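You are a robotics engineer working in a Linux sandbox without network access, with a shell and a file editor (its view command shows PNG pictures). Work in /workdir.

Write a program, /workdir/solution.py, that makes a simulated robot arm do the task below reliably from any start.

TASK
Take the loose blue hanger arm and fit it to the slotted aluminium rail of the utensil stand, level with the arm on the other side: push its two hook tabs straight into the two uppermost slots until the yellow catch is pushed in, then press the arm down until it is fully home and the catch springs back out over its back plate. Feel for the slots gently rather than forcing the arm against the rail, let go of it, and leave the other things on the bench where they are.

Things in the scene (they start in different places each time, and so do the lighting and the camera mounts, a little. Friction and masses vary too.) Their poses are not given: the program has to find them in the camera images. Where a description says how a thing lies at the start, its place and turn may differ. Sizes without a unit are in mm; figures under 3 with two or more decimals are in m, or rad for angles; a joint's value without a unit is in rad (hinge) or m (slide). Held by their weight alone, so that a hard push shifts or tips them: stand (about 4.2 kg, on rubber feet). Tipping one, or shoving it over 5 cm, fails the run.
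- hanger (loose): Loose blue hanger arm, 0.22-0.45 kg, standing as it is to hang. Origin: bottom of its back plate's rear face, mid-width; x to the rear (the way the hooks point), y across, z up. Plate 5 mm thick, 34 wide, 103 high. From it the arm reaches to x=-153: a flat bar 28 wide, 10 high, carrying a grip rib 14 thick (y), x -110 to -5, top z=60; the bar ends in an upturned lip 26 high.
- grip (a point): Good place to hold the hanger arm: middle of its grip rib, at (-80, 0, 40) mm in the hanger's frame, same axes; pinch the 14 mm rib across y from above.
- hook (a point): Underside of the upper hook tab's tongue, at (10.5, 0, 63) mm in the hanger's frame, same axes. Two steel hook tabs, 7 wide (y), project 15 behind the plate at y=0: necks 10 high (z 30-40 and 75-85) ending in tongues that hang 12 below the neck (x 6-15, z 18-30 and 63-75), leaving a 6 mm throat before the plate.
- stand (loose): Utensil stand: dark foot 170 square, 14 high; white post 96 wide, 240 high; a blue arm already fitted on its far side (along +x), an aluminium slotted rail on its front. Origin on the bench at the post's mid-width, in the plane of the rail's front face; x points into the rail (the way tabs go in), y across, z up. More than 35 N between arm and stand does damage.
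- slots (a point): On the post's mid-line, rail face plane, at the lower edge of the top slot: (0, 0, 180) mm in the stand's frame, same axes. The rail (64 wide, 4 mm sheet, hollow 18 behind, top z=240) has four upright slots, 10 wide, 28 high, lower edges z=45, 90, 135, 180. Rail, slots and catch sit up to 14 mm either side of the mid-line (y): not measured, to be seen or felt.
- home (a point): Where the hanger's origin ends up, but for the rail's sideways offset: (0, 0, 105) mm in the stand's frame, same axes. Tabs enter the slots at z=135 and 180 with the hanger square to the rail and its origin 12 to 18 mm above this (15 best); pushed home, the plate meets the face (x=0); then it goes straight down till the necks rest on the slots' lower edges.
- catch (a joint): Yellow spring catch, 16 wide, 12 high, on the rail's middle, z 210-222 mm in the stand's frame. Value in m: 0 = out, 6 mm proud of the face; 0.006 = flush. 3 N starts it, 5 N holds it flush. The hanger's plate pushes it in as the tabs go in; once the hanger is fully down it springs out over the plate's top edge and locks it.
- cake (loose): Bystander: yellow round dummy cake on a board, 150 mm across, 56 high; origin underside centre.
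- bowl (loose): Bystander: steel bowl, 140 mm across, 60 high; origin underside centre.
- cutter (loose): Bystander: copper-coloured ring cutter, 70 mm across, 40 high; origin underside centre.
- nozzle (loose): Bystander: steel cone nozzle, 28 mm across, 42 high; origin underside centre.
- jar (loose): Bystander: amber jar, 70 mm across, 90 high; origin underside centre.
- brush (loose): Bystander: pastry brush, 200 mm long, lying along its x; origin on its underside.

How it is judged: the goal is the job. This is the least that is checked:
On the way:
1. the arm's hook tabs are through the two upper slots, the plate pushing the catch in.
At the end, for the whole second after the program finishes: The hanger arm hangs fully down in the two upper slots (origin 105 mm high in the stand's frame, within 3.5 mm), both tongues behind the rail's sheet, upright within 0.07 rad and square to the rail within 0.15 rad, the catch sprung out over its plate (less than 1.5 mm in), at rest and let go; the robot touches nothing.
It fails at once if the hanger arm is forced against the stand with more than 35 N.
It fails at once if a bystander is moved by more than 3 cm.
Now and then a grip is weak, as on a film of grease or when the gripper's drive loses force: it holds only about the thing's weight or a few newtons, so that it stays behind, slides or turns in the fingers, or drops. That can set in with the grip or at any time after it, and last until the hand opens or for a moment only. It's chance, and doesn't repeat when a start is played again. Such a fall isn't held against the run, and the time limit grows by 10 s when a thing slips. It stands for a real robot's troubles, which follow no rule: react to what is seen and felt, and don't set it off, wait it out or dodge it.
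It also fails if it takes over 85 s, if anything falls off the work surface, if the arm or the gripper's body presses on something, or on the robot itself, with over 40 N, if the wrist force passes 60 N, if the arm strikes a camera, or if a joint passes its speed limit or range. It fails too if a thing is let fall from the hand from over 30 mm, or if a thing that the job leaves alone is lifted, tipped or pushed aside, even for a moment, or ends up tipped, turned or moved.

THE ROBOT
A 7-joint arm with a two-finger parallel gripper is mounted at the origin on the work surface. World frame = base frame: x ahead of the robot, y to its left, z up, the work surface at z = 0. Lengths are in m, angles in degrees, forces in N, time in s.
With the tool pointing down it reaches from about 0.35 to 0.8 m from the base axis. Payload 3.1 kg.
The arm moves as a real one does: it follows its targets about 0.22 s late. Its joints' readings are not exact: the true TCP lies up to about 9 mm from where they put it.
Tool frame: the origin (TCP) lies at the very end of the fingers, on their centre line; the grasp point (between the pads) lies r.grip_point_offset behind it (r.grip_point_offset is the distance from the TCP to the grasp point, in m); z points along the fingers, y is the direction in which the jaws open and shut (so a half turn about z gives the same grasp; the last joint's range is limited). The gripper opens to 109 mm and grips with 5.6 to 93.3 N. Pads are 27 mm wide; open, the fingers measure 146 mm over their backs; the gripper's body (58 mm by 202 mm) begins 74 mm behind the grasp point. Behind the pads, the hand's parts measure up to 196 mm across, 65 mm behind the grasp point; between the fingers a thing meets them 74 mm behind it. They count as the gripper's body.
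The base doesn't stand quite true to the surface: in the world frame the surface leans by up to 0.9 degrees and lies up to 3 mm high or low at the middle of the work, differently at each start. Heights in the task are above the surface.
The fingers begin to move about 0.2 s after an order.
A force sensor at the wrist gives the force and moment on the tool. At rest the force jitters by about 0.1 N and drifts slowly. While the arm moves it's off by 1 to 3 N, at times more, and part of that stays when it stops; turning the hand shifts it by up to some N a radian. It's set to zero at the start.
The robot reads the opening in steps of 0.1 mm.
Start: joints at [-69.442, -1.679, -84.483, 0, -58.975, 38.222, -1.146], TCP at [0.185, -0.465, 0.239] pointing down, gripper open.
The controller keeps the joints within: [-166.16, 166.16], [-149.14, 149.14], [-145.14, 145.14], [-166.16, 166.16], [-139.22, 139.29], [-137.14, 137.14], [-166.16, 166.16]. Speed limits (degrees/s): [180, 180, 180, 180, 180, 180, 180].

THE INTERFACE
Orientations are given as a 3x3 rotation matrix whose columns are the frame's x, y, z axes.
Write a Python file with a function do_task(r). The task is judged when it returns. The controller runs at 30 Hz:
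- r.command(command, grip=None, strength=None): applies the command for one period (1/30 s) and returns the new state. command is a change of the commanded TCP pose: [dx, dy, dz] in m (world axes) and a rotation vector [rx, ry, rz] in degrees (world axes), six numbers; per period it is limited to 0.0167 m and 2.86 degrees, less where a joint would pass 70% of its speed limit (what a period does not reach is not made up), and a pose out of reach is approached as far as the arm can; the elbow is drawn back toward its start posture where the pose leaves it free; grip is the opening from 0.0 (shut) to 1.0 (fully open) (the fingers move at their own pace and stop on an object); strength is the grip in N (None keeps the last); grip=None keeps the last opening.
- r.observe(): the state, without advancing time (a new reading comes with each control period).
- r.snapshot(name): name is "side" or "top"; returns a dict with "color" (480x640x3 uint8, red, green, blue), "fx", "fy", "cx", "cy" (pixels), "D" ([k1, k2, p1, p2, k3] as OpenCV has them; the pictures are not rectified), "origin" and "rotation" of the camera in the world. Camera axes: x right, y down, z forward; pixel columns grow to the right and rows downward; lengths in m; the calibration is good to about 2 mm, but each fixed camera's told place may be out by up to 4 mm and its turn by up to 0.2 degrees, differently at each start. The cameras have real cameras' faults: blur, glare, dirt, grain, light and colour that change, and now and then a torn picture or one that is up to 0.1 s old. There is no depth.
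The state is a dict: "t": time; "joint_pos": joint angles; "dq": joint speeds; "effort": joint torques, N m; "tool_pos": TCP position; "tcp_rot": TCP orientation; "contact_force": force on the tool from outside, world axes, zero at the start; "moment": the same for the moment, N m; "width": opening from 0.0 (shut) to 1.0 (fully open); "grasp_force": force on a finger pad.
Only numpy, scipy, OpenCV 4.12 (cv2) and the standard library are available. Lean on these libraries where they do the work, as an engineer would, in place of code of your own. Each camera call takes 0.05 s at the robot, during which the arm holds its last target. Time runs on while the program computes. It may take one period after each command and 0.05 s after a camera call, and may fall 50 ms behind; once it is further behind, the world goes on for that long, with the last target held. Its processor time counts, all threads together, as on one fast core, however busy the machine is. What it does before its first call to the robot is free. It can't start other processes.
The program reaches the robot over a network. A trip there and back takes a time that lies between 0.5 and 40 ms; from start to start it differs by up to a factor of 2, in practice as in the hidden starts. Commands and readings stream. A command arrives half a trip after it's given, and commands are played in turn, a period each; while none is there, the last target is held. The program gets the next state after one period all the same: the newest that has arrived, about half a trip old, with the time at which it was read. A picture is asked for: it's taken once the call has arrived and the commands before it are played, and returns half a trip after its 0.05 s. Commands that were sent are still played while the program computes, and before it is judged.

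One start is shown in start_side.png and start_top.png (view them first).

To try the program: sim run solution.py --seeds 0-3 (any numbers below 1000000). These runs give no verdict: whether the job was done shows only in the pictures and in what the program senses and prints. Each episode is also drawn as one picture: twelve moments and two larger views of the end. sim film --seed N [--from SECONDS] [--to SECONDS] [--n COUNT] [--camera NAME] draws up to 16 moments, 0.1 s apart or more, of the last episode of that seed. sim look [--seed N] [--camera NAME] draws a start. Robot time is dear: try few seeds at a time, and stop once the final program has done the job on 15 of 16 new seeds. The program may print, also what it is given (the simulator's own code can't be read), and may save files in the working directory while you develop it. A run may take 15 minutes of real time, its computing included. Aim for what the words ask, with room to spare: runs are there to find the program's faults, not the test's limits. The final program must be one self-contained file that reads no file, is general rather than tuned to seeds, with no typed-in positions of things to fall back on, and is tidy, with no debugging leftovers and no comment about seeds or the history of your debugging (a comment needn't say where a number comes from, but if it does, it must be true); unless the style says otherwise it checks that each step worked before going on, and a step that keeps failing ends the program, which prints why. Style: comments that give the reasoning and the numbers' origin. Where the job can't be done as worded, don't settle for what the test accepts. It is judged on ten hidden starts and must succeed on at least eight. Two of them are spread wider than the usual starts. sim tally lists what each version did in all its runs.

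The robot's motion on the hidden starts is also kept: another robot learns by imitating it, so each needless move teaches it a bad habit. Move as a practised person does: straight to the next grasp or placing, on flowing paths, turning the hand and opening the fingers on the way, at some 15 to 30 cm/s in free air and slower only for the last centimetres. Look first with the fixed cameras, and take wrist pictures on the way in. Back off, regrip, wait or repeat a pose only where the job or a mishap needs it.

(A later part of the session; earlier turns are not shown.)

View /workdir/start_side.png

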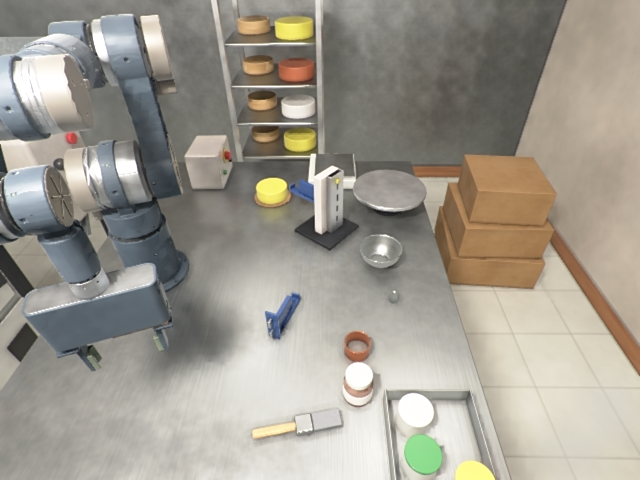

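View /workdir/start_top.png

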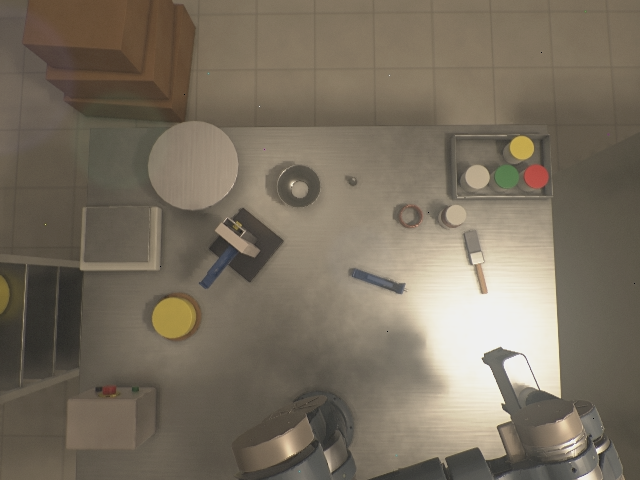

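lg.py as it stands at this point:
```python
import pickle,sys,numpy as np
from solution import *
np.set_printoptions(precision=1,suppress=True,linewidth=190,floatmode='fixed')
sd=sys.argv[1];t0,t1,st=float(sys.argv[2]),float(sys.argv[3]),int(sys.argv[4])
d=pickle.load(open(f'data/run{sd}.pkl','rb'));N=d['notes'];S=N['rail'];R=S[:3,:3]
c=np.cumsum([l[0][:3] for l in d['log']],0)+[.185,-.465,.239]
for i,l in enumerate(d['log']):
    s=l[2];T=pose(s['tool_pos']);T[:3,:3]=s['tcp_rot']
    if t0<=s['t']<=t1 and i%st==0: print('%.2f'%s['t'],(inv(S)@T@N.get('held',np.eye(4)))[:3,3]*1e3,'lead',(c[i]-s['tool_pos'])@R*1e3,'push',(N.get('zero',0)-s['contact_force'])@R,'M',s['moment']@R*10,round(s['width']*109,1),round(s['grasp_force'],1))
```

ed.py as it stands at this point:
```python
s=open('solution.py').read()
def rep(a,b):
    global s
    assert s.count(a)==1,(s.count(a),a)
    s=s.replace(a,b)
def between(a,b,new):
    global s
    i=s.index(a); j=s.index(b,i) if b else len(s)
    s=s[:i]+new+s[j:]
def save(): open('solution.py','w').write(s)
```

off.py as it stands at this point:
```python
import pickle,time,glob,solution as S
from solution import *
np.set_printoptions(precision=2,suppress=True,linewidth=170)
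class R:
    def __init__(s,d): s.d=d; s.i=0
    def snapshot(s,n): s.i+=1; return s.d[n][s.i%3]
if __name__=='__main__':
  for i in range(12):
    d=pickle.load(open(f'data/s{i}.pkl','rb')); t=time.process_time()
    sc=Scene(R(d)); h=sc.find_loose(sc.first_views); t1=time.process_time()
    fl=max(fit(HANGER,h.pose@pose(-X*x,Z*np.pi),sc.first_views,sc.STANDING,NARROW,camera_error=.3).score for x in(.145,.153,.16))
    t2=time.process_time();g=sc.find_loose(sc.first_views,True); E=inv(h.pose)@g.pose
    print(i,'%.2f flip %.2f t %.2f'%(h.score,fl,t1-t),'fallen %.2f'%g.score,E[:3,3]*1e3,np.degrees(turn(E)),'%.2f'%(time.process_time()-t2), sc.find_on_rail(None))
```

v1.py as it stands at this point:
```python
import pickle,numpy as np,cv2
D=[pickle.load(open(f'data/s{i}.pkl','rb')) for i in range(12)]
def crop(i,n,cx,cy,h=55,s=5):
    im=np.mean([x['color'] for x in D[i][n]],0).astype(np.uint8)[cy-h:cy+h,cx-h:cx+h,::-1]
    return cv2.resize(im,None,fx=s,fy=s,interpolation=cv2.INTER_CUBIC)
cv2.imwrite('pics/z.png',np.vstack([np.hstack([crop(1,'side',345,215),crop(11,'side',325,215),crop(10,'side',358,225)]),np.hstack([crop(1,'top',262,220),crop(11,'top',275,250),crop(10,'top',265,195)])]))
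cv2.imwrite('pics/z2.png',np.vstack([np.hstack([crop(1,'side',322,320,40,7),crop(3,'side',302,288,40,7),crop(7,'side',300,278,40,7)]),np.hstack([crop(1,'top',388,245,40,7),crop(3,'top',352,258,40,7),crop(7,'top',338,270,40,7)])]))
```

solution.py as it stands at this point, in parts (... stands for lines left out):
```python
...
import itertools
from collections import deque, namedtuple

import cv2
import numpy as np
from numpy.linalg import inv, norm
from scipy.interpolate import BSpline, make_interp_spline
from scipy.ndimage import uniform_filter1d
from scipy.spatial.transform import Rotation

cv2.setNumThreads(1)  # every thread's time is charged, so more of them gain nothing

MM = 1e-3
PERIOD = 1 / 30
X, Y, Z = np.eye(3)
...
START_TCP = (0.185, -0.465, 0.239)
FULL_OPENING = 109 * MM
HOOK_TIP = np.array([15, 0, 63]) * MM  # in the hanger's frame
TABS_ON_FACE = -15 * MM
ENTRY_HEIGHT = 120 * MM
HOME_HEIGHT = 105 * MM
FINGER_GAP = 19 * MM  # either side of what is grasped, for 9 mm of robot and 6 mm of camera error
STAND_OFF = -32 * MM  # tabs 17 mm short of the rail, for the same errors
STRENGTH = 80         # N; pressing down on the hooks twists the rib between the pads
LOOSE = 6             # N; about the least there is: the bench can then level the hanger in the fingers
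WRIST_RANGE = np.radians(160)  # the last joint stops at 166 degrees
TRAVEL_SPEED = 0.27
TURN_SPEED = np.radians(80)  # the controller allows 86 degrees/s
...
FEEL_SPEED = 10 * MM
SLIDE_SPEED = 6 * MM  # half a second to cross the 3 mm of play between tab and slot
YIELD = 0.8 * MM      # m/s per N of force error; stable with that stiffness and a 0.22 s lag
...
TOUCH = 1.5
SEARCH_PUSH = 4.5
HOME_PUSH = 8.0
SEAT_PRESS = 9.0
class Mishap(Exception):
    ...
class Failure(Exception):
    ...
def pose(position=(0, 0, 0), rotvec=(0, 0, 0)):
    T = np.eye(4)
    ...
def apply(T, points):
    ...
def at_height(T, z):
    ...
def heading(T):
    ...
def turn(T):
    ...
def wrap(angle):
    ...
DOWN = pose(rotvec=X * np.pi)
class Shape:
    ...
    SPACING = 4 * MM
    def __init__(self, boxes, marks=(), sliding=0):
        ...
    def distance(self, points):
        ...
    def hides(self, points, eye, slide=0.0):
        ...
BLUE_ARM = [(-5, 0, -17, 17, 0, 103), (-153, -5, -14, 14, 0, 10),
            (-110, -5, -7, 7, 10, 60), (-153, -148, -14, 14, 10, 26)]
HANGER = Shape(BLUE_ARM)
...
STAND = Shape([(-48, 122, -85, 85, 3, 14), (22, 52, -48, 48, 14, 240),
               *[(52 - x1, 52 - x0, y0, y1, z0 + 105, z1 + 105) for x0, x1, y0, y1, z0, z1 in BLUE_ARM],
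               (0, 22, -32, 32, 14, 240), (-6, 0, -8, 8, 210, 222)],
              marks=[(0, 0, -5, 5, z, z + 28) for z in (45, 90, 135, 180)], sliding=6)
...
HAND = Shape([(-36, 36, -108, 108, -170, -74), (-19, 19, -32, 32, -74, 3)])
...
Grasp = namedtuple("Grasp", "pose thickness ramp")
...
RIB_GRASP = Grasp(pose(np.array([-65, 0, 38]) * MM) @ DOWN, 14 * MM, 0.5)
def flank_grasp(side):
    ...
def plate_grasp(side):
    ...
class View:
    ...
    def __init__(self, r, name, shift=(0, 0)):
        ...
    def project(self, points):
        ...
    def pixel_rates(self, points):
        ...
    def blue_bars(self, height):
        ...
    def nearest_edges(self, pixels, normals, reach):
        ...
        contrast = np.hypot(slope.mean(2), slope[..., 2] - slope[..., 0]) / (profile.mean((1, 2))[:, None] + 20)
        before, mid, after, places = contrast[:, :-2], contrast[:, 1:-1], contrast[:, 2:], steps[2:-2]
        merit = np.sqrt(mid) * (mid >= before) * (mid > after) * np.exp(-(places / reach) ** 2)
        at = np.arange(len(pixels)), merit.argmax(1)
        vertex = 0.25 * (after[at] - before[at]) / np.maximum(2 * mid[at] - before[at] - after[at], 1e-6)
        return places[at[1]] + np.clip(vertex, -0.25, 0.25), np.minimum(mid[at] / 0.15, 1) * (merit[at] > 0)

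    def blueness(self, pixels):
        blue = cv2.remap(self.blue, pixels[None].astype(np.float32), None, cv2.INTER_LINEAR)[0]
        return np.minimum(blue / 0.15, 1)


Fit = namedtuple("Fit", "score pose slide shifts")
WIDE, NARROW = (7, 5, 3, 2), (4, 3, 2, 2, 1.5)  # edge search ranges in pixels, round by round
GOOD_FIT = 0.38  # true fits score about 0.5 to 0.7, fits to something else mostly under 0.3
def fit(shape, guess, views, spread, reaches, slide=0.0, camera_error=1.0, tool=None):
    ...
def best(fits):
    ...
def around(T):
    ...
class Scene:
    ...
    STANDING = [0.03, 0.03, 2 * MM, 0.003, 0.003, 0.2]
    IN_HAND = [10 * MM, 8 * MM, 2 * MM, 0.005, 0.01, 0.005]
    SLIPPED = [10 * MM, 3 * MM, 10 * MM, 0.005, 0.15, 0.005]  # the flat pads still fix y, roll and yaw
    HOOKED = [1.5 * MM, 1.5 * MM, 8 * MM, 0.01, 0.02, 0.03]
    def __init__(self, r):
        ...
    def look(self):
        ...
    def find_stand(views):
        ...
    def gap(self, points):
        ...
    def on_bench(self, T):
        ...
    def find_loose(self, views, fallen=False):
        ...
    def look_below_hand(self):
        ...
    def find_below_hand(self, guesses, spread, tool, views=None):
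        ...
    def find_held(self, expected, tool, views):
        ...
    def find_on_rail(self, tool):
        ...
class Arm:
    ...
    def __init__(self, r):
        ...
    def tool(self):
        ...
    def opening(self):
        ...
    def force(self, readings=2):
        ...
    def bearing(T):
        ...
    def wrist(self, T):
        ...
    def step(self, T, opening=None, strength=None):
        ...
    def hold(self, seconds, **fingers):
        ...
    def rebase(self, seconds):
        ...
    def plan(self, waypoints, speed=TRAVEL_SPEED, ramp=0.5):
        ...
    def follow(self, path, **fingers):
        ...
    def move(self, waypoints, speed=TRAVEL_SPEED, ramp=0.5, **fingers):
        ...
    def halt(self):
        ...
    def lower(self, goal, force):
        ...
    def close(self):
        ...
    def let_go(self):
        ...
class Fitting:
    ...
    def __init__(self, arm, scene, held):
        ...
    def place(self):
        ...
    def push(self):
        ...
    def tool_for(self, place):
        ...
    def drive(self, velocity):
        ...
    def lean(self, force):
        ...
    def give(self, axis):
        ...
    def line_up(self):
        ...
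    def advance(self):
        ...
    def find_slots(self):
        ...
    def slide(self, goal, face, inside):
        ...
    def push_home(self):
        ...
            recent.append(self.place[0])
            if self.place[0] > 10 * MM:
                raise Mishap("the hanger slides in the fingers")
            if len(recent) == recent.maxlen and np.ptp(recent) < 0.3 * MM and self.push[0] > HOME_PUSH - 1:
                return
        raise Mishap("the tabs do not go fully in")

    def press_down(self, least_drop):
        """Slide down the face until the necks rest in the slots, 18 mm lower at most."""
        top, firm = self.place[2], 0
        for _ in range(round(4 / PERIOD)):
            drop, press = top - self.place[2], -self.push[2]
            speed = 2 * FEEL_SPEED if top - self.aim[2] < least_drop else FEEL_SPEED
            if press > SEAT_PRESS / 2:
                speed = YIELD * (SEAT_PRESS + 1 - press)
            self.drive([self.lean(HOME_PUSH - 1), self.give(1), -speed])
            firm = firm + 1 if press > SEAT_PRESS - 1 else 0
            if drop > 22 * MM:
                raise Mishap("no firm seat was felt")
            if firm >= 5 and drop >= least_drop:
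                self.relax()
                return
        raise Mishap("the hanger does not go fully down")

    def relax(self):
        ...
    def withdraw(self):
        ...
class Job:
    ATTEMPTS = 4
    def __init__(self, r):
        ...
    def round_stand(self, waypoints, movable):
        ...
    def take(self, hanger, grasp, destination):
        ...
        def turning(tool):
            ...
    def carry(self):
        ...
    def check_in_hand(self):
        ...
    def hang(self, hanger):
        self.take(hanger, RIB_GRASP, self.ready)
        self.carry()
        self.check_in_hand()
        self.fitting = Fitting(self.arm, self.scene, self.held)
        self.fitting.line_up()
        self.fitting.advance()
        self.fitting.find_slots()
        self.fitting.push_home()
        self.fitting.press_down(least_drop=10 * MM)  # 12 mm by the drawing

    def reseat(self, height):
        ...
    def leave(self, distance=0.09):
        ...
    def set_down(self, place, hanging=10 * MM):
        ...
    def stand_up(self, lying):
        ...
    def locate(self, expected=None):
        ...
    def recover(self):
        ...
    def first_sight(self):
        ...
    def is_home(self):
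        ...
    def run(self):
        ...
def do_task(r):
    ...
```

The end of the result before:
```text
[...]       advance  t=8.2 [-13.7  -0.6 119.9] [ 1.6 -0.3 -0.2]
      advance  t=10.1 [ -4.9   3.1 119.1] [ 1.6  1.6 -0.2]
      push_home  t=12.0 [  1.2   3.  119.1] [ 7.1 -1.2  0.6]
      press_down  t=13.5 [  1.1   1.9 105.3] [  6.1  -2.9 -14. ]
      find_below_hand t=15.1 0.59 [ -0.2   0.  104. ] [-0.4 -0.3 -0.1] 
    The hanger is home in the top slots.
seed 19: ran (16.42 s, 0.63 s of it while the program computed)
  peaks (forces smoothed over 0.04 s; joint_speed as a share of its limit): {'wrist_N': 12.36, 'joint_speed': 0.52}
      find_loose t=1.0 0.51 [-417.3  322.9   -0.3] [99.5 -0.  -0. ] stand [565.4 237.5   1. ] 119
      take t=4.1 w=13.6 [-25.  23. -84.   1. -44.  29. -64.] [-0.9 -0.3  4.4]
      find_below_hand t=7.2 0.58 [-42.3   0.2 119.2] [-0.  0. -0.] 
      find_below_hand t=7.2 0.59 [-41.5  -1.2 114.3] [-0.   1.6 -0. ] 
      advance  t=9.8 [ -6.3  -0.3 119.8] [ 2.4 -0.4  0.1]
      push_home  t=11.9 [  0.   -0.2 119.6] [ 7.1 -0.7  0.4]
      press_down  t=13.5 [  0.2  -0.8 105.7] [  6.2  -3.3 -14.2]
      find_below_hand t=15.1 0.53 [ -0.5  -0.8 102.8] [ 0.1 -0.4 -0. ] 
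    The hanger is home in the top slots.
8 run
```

```bash
cd /workdir; python3 lg.py 13 3.9 5.2 1; echo; python3 lg.py 11 3.8 6.5 2; python3 - <<'E'
import pickle,cv2,numpy as np
ims=[]
for sd in (13,17,19):
    d=pickle.load(open(f'data/run{sd}.pkl','rb'))
    ims.append(np.hstack([cv2.resize(d['shots'][k][2]['color'][140:380,190:500,::-1],None,fx=2,fy=2,interpolation=cv2.INTER_CUBIC) for k in (0,3,6)]))
cv2.imwrite('pics/a.png',np.vstack(ims))
E
```

View /workdir/pics/a.png

```text
3.92 [-273.4  199.2   22.2] lead [ -1.8  -1.3 -22.1] push [ 2.0 -0.1 -3.1] M [-0.2 -0.3 -0.7] 52.0 0.0
3.95 [-273.7  198.9   18.1] lead [ -1.5  -1.0 -19.0] push [ 1.5 -0.0 -3.4] M [-0.5 -0.3 -0.7] 52.0 0.0
3.98 [-274.0  198.6   14.3] lead [ -1.3  -0.8 -15.8] push [ 2.6  0.4 -3.8] M [-0.5 -0.4 -0.6] 52.0 0.0
4.02 [-274.2  198.4   11.1] lead [ -1.1  -0.6 -12.5] push [ 2.1  0.3 -2.6] M [-0.5 -0.5 -0.7] 52.0 0.0
4.05 [-274.1  198.3    9.5] lead [ -1.1  -0.4 -11.0] push [ -6.3  -3.3 -34.0] M [ 6.3 -4.4 -2.7] 52.0 17.0
4.08 [-276.6  196.8    9.7] lead [  1.1   0.9 -11.4] push [ 2.7 -1.0 -8.1] M [ 1.0  1.0 -0.8] 52.0 1.1
4.12 [-278.2  195.3    8.9] lead [  2.7   2.3 -10.7] push [ -3.5  -2.4 -43.2] M [ 4.9  1.1 -2.1] 51.9 21.1
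4.15 [-279.0  194.8    8.9] lead [  3.4   2.8 -10.8] push [ -1.8  -2.1 -28.4] M [ 3.7  0.4 -1.7] 51.9 12.3
4.18 [-279.6  194.2    8.8] lead [  4.1   3.4 -10.7] push [ -3.6  -2.8 -37.1] M [ 5.3  0.7 -2.0] 51.9 17.1
4.22 [-280.3  193.8    8.6] lead [  4.7   3.7 -10.5] push [ -2.5  -3.5 -36.2] M [ 6.7  4.2 -2.5] 51.2 16.7
4.25 [-281.7  193.5    8.5] lead [  6.1   4.0 -10.5] push [  0.7  -4.7 -38.0] M [10.8 11.9 -3.3] 47.6 17.5
4.28 [-283.5  193.2    8.4] lead [  7.7   4.3 -10.5] push [  3.7  -4.3 -34.4] M [ 9.4 13.5 -2.9] 42.4 15.5
4.32 [-283.7  193.2    8.3] lead [  7.9   4.3 -10.3] push [  0.7  -3.5 -35.8] M [ 7.4  8.0 -2.0] 36.5 16.1
4.35 [-282.9  193.3    8.0] lead [  7.2   4.2 -10.0] push [  0.5  -3.5 -32.2] M [ 8.6  2.7 -2.0] 30.2 14.1
4.38 [-281.1  193.5    7.1] lead [ 5.3  4.1 -9.0] push [ -2.8  -0.8 -17.3] M [ 1.6 -7.4 -0.4] 23.7 5.7
4.42 [-280.1  193.8    4.5] lead [ 4.3  3.8 -6.4] push [ 3.0  1.5 -6.2] M [-1.9 -0.6 -0.6] 17.0 0.4
4.45 [-279.3  194.4    2.9] lead [ 3.6  3.2 -4.7] push [ -0.4   3.2 -15.5] M [-3.3 -9.1  0.4] 13.6 80.0
4.48 [-279.6  195.2    2.9] lead [ 3.9  2.5 -4.7] push [  3.6  -0.5 -17.9] M [-0.0 -0.4 -0.5] 13.6 79.9
4.52 [-279.7  195.2    2.9] lead [ 4.0  2.5 -4.1] push [  2.1  -0.8 -24.3] M [ 3.2 -4.9 -0.5] 13.6 80.0
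4.55 [-279.6  195.2    2.9] lead [ 3.9  2.5 -3.1] push [  2.7  -1.8 -19.1] M [ 4.7  0.2 -0.7] 13.6 79.9
4.58 [-279.6  195.2    2.9] lead [ 3.9  2.5 -1.5] push [  2.8  -2.4 -20.6] M [ 6.0 -0.1 -0.8] 13.6 79.9
4.62 [-279.6  195.2    2.9] lead [4.0 2.5 0.6] push [  1.8  -0.6 -19.9] M [ 2.2 -2.1 -0.5] 13.6 79.9
4.65 [-279.6  195.1    2.9] lead [4.0 2.6 3.3] push [  2.4  -0.7 -20.1] M [ 2.3 -1.2 -0.5] 13.6 79.9
4.68 [-279.6  195.1    2.9] lead [4.0 2.6 6.4] push [  3.0  -1.3 -19.1] M [ 3.7  1.8 -0.7] 13.6 79.9
4.72 [-279.6  195.1    2.9] lead [ 4.0  2.6 10.1] push [  3.6  -0.6 -17.4] M [ 1.5  2.4 -0.6] 13.6 79.9
4.75 [-279.5  195.2    2.9] lead [ 3.9  2.6 14.3] push [  3.9   1.2 -12.1] M [-2.1  3.9 -0.5] 13.6 79.9
4.78 [-279.0  195.4    3.0] lead [ 3.5  2.4 19.1] push [ 4.4  1.8 -5.3] M [-3.1  3.7 -0.6] 13.6 79.9
4.82 [-277.3  196.5    3.1] lead [ 1.9  1.4 24.3] push [ 3.0  1.3 -1.0] M [-3.6  0.8 -0.8] 13.6 79.9
4.85 [-274.9  198.4    3.7] lead [-0.3 -0.3 29.7] push [1.2 0.8 1.9] M [-1.0 -1.0 -0.5] 13.6 79.9
4.88 [-272.8  200.2    5.3] lead [-1.9 -2.3 34.6] push [ 0.6 -0.4  2.5] M [ 0.5 -2.4 -0.8] 13.6 79.9
4.92 [-271.8  201.4    8.0] lead [-2.4 -3.8 38.5] push [ 0.5 -1.2  2.6] M [ 1.4 -2.5 -0.7] 13.6 79.9
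4.95 [-271.8  201.4   11.9] lead [-1.6 -4.4 41.2] push [ 0.9 -0.9  2.8] M [ 0.9 -2.2 -0.8] 13.6 80.2
4.98 [-272.5  200.5   16.9] lead [ 0.1 -4.5 42.9] push [ 1.5 -1.0  1.7] M [-0.1 -1.2 -0.5] 13.6 80.0
5.02 [-273.4  199.3   22.8] lead [ 2.4 -4.4 43.8] push [2.0 0.1 1.5] M [-1.0 -0.6 -0.5] 13.6 80.0
5.05 [-274.3  198.3   29.3] lead [ 4.9 -4.7 44.2] push [2.8 0.5 0.6] M [-1.1 -0.1 -0.6] 13.6 80.0
5.08 [-274.7  197.5   36.0] lead [ 7.3 -5.4 43.9] push [ 3.4 -0.0  0.2] M [-0.7  0.4 -0.6] 13.6 79.9
5.12 [-274.4  196.8   42.8] lead [ 9.3 -6.5 43.0] push [3.1 0.3 0.3] M [-0.3  0.7 -0.6] 13.6 79.9
5.15 [-273.5  196.1   49.5] lead [11.1 -7.7 41.8] push [ 3.3  1.4 -0.7] M [-0.4  0.4 -0.5] 13.6 79.9
5.18 [-271.9  195.3   56.1] lead [12.6 -9.1 40.2] push [ 1.9  1.1 -0.9] M [-0.1 -0.1 -0.5] 13.6 79.9

3.84 [-211.5  325.9    1.7] lead [-0.4  0.0 -2.5] push [ 0.1  1.1 -3.6] M [-0.3 -0.7  0.1] 51.8 0.0
3.91 [-212.2  325.6    1.0] lead [ 0.3  0.2 -1.8] push [-0.4  1.3 -3.9] M [-0.2 -0.5  0.0] 43.8 0.0
3.98 [-212.6  325.4    0.7] lead [ 0.6  0.4 -1.5] push [-0.3  1.3 -4.5] M [-0.3 -0.5 -0.0] 31.8 0.0
4.04 [-212.6  325.4    0.3] lead [ 0.6  0.5 -1.1] push [-0.3  1.3 -4.4] M [-0.3 -0.5  0.0] 18.7 0.0
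4.11 [-212.5  325.4    0.1] lead [ 0.5  0.4 -1.0] push [-0.3  0.7 -8.0] M [ 0.5 -2.0  0.2] 13.6 80.0
4.17 [-212.5  325.4    0.1] lead [0.5 0.4 0.3] push [-0.8  0.6 -9.2] M [ 0.7 -2.9  0.1] 13.6 80.0
4.24 [-212.5  325.4    0.2] lead [0.5 0.4 3.1] push [ -1.3   0.7 -10.4] M [ 1.1 -3.9  0.1] 13.6 80.0
4.31 [-212.5  325.4   -0.1] lead [0.5 0.5 6.7] push [-0.4  0.8 -7.2] M [ 0.5 -1.8 -0.2] 13.9 32.9
4.38 [-212.4  325.4   -0.3] lead [ 0.4  0.5 10.1] push [ 0.9  1.3 -3.9] M [-0.7  0.8 -0.2] 13.9 29.4
4.44 [-210.9  325.8   -0.1] lead [-1.1  0.1 13.3] push [ 0.1  1.5 -0.7] M [-0.6  0.3  0.1] 13.9 29.2
4.51 [-208.7  326.4    1.5] lead [-3.2 -0.4 14.9] push [-1.7  0.9 -0.7] M [-0.1 -1.5  0.1] 13.9 29.2
4.58 [-209.3  326.2    5.4] lead [-2.7 -0.3 14.3] push [-1.5  1.1 -0.6] M [-0.1 -1.8  0.2] 13.9 29.2
4.64 [-211.3  325.7   10.0] lead [-0.8  0.2 13.0] push [-0.5  1.3 -1.8] M [-0.3 -0.9  0.1] 13.9 29.2
4.71 [-212.2  325.5   14.2] lead [ 0.0  0.4 11.8] push [-0.2  1.0 -1.7] M [-0.3 -1.0  0.1] 13.8 29.2
4.78 [-212.2  325.5   17.7] lead [0.0 0.4 9.5] push [-0.9  1.4 -1.5] M [-0.5 -0.4  0.1] 13.8 29.2
4.84 [-212.3  325.5   20.8] lead [0.3 0.5 6.3] push [-0.1  1.2 -1.6] M [-0.5 -0.2  0.1] 13.6 29.2
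4.91 [-212.3  325.5   23.5] lead [0.7 0.5 3.5] push [-0.9  1.2 -1.7] M [-0.2 -1.4  0.1] 13.5 29.2
4.97 [-212.4  325.5   25.1] lead [1.5 0.7 1.5] push [ 0.3  0.5 -1.8] M [-0.4 -1.1  0.2] 13.2 29.1
5.04 [-212.9  325.4   26.0] lead [2.6 0.9 0.3] push [-0.2  0.8 -2.4] M [-0.2 -1.3  0.1] 12.7 29.2
5.11 [-213.4  325.3   26.2] lead [ 3.8  1.1 -0.3] push [-0.1  1.1 -4.2] M [-0.7 -0.1  0.1] 12.6 29.2
5.17 [-213.9  325.4   28.5] lead [ 3.0  0.7 -2.3] push [-2.4  0.3 -9.5] M [ 1.2 -4.6  0.0] 4.6 2.3
5.24 [-214.9  325.1   28.4] lead [ 0.6  0.0 -1.0] push [ 2.5  1.3 -4.4] M [-0.2  0.9  0.1] 1.2 0.0
5.31 [-209.0  325.6   28.7] lead [-5.6 -0.6 -1.2] push [-5.0 -0.2 -3.7] M [ 1.0 -6.2  0.0] 0.5 0.0
5.38 [-210.8  325.3   30.7] lead [-3.5 -0.2 -3.2] push [-2.8  1.3 -4.9] M [-0.0 -3.5  0.1] 0.5 0.0
5.44 [-216.2  324.7   31.1] lead [ 2.1  0.5 -3.7] push [ 1.1  1.3 -5.6] M [-0.1  0.4 -0.0] 0.5 0.0
5.51 [-215.6  324.2   28.5] lead [ 1.9  1.0 -1.3] push [ 0.3  2.0 -4.0] M [-0.5 -0.9  0.1] 0.5 0.0
5.58 [-215.9  324.3   28.3] lead [ 2.5  1.0 -1.1] push [ 1.4  0.3 -5.8] M [0.6 0.3 0.0] 0.5 0.0
5.64 [-215.7  324.3   28.1] lead [ 2.4  1.0 -1.0] push [ -0.5   0.7 -10.0] M [-0.0  0.6  0.1] 0.5 2.8
5.71 [-215.7  324.4   28.1] lead [ 2.4  1.0 -1.0] push [  0.2   0.5 -10.7] M [0.3 1.0 0.0] 0.5 3.3
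5.78 [-215.6  324.4   28.1] lead [ 2.4  1.0 -1.1] push [  0.5   0.5 -10.3] M [ 0.8 -0.5 -0.0] 0.7 2.8
5.84 [-213.6  324.7   28.2] lead [ 0.6  0.7 -1.1] push [ -3.9  -0.0 -14.8] M [ 0.8 -5.8  0.2] 8.6 5.4
5.91 [-213.9  324.5   28.5] lead [ 0.8  0.8 -1.5] push [ -2.0   1.0 -11.0] M [ 0.5 -4.0  0.3] 20.7 3.1
5.97 [-213.7  324.7   27.5] lead [0.7 0.7 1.0] push [-0.6  0.9 -6.4] M [-0.9  2.8  0.2] 32.7 1.6
6.04 [-213.3  324.7   27.6] lead [0.4 0.8 4.5] push [-0.6  0.4 -4.4] M [ 0.2 -1.3  0.2] 37.1 0.0
6.11 [-213.4  324.6   27.1] lead [ 0.8  0.9 10.5] push [ 0.1  1.2 -8.4] M [-0.8  2.2  0.1] 38.1 2.6
6.17 [-212.5  324.9   27.5] lead [ 0.2  0.7 17.6] push [ 0.1  1.2 -3.8] M [-0.3 -0.5  0.0] 38.4 0.0
6.24 [-210.0  325.7   29.0] lead [-1.7  0.0 25.7] push [-0.6  0.9 -2.7] M [-0.2 -1.8  0.1] 38.5 0.0
6.31 [-209.4  325.9   33.6] lead [-1.8 -0.1 32.6] push [-0.9  0.8 -2.5] M [-0.2 -1.6  0.1] 38.5 0.0
6.38 [-210.6  325.6   41.4] lead [-0.2  0.3 38.5] push [-0.7  0.2 -3.2] M [-0.2 -1.1  0.1] 38.5 0.0
6.44 [-211.3  325.4   51.1] lead [ 1.0  0.5 42.9] push [-0.3  0.6 -3.2] M [-0.3 -1.0  0.1] 38.5 0.0
```

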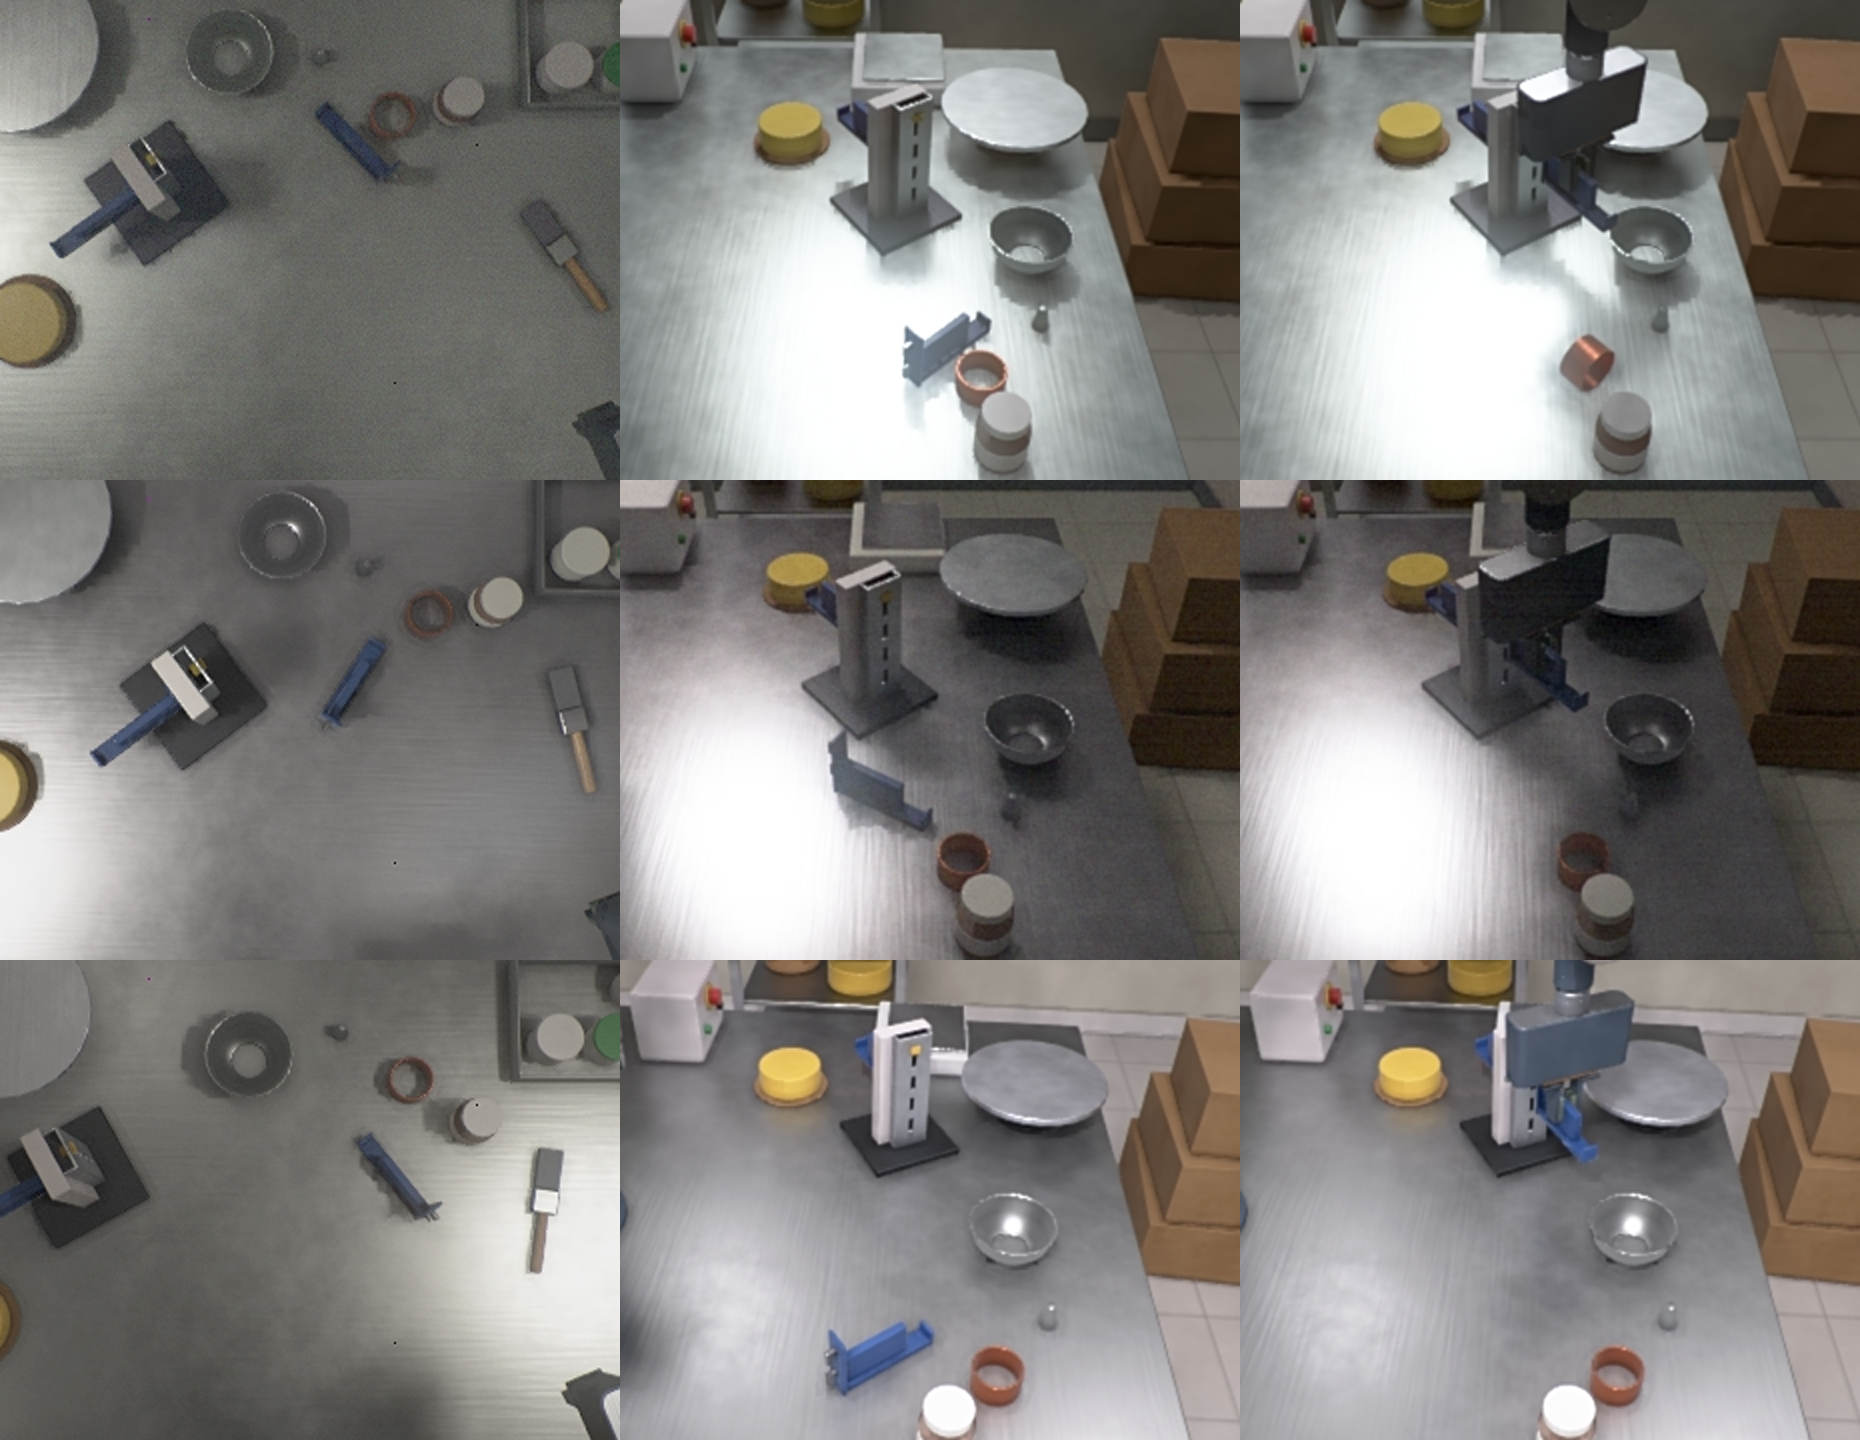

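```bash
cd /workdir; python3 - <<'E'
from ed import *
rep('''    def blueness(self''','''    def roundness(self, grid, radius):
        """For each point of a level grid: how well edges run along a circle round it (at most 1)."""
        pixels = self.project(grid[::4, ::4].reshape(-1, 3)).reshape(*grid[::4, ::4].shape[:2], 2)
        pixels = zoom(pixels, (len(grid) / len(pixels),) * 2 + (1,), order=1).astype(np.float32)
        flat = cv2.GaussianBlur(np.log(cv2.remap(self.image, pixels, None, cv2.INTER_LINEAR) + 20), (0, 0), 0.7)
        gx, gy = (cv2.Sobel(flat, -1, *order, scale=1 / 8) for order in ((1, 0), (0, 1)))
        power = (gx ** 2 + gy ** 2).sum(2) + 0.03 ** 2  # weaker gradients are grain
        cells = radius / norm(grid[0, 1] - grid[0, 0])
        v, u = np.mgrid[-int(cells) - 2:int(cells) + 3, -int(cells) - 2:int(cells) + 3]
        ring = np.exp(-(np.hypot(u, v) - cells) ** 2)
        ring, twice = ring / ring.sum(), 2 * np.arctan2(v, u)  # doubled: light or dark inside is all one
        return (cv2.filter2D((gx ** 2 - gy ** 2).sum(2) / power, -1, ring * np.cos(twice))
                + cv2.filter2D((2 * gx * gy).sum(2) / power, -1, ring * np.sin(twice)))

    def blueness(self''')
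rep("import uniform_filter1d","import uniform_filter1d, zoom")
save()
E
cat > a5.py <<'E'
import pickle,time
from solution import *
from off import R
np.set_printoptions(precision=2,suppress=True,linewidth=170)
def load(i):
    if i<12: return pickle.load(open(f'data/s{i}.pkl','rb'))
    d=pickle.load(open(f'data/run{i}.pkl','rb')); return {'top':[x[2] for x in d['shots'][:3]],'side':[x[2] for x in d['shots'][3:6]]}
if __name__=='__main__':
  ims=[]
  for i in range(20):
    sc=Scene(R(load(i))); V=sc.first_views; H=sc.find_loose(V).pose; c=apply(H,-X*.07); t=time.process_time()
    im=cv2.resize(np.clip(V[0].image[...,::-1]*130/V[0].image.mean(),0,255).astype(np.uint8),None,fx=1.5,fy=1.5); out=[]
    for (r,h),col in zip(((.034,.04),(.034,.09),(.069,.06),(.012,.005)),((0,0,255),(0,255,0),(255,0,0),(0,255,255))):
        a=np.arange(-100,101)*.003; g=c+np.dstack([*np.meshgrid(a,a),np.full((201,201),h)])
        s=np.mean([v.roundness(g,r) for v in V],0); pk=np.argwhere(s==cv2.dilate(s,np.ones((15,15)))); pk=sorted(pk,key=lambda p:-s[tuple(p)])[:3]
        out.append([s[tuple(p)] for p in pk])
        for k,p in enumerate(pk[:1]):
            th=np.linspace(0,6.28,30); cv2.polylines(im,[(V[0].project(g[tuple(p)]+r*np.c_[np.cos(th),np.sin(th),0*th])*1.5+.25).round().astype(int)],True,col,1)
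    print(i,*np.array(out),'%.2f'%(time.process_time()-t)); ims.append(im[170:470,400:760])
  cv2.imwrite('pics/a.png',np.vstack([np.hstack(ims[k:k+5]) for k in range(0,20,5)]))
E
OMP_NUM_THREADS=1 python3 a5.py
cat > a6.py <<'E'
import pickle,sys
from solution import *
np.set_printoptions(precision=1,suppress=True,linewidth=170)
A=[];B=[]
for sd in map(int,sys.argv[1:]):
    d=pickle.load(open(f'data/run{sd}.pkl','rb'));N=d['notes'];F=N['fits']
    H=F[0][1][1]; f=F[1]; exp=f[2][0]; exp=exp if isinstance(exp,np.ndarray) else exp[len(exp)//2]; tool=f[2][-1]
    ev={e[0]:e[2] for e in N['ev']}; err=np.array([ev['push_home'][0],ev['push_home'][1],ev['press_down'][2]-.1046])
    S=N['rail']; e=((inv(S)@tool@N['held'])[:3,3]-err-(inv(S)@exp)[:3,3])*1e3
    P=lambda T:pose(rotvec=Z*Arm.bearing(T))[:2,:2]
    A+=[S[:2,0]@P(tool)-H[:2,0]@P(H),S[:2,1]@P(tool)];B+=list(e[:2]); print(sd,e)
A=np.array(A);B=np.array(B);x=np.linalg.lstsq(A,B)[0];r=B-A@x;print('radial,tangential',x,'+-',r.std()*np.sqrt(np.diag(inv(A.T@A))),np.sqrt((B**2).reshape(-1,2).mean(0)),r.reshape(-1,2).std(0))
E
python3 a6.py 0 1 2 3 4 5 12 14 15 16 17 18 19
```

View /workdir/pics/a.png

```text
0 [0.78 0.54 0.5 ] [0.68 0.43 0.4 ] [0.6  0.36 0.19] [0.45 0.4  0.39] 0.07
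1 [0.78 0.53 0.47] [0.73 0.56 0.4 ] [0.29 0.26 0.23] [0.45 0.41 0.4 ] 0.07
2 [0.78 0.55 0.41] [0.68 0.37 0.37] [0.76 0.29 0.22] [0.55 0.41 0.38] 0.07
3 [0.82 0.64 0.39] [0.51 0.44 0.34] [0.61 0.36 0.25] [0.44 0.4  0.38] 0.07
4 [0.77 0.46 0.41] [0.76 0.42 0.37] [0.28 0.27 0.27] [0.46 0.43 0.41] 0.07
5 [0.73 0.55 0.5 ] [0.66 0.41 0.41] [0.66 0.3  0.26] [0.41 0.4  0.38] 0.07
6 [0.78 0.36 0.36] [0.38 0.37 0.37] [0.41 0.32 0.31] [0.5  0.44 0.41] 0.07
7 [0.84 0.65 0.25] [0.55 0.39 0.36] [0.64 0.38 0.26] [0.45 0.43 0.41] 0.07
8 [0.74 0.51 0.45] [0.77 0.43 0.34] [0.46 0.22 0.21] [0.68 0.38 0.36] 0.06
9 [0.78 0.5  0.48] [0.69 0.4  0.4 ] [0.65 0.19 0.19] [0.47 0.43 0.41] 0.07
10 [0.76 0.51 0.5 ] [0.75 0.4  0.39] [0.59 0.26 0.25] [0.41 0.4  0.39] 0.07
11 [0.64 0.49 0.4 ] [0.73 0.44 0.35] [0.43 0.31 0.29] [0.46 0.41 0.39] 0.06
12 [0.56 0.42 0.37] [0.58 0.39 0.3 ] [0.59 0.32 0.28] [0.59 0.42 0.39] 0.06
13 [0.72 0.51 0.46] [0.55 0.45 0.4 ] [0.7  0.27 0.26] [0.44 0.44 0.4 ] 0.06
14 [0.88 0.62 0.36] [0.42 0.4  0.39] [0.51 0.31 0.25] [0.64 0.5  0.4 ] 0.06
15 [0.78 0.55 0.43] [0.62 0.44 0.4 ] [0.58 0.24 0.23] [0.63 0.47 0.43] 0.07
16 [0.79 0.53 0.48] [0.73 0.4  0.35] [0.74 0.36 0.25] [0.44 0.39 0.38] 0.07
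17 [0.78 0.54 0.45] [0.77 0.44 0.39] [0.6  0.24 0.19] [0.42 0.41 0.39] 0.07
18 [0.74 0.47 0.46] [0.75 0.45 0.34] [0.31 0.22 0.21] [0.38 0.38 0.36] 0.08
19 [0.84 0.59 0.46] [0.62 0.6  0.45] [0.54 0.29 0.22] [0.6  0.42 0.4 ] 0.07
0 [-3.2  0.5 -1.5]
1 [ 0.   5.4 -0.8]
2 [-1.  -4.9 -2.2]
3 [-8.2  2.5 -2.5]
4 [-9.5  1.8  0.4]
5 [-7.8  1.5 -0.3]
12 [-0.9  3.4 -0.3]
14 [-3.9  1.3 -0.4]
15 [-13.1   3.6  -2.7]
16 [-18.1   7.3  -1.7]
17 [-2.4  4.  -0.3]
18 [-6.5  1.1 -0.5]
19 [-10.4   0.4  -1.6]
radial,tangential [ 1.5 -6.1] +- [0.7 0.5] [8.3 3.5] [2.5 2.7]
```

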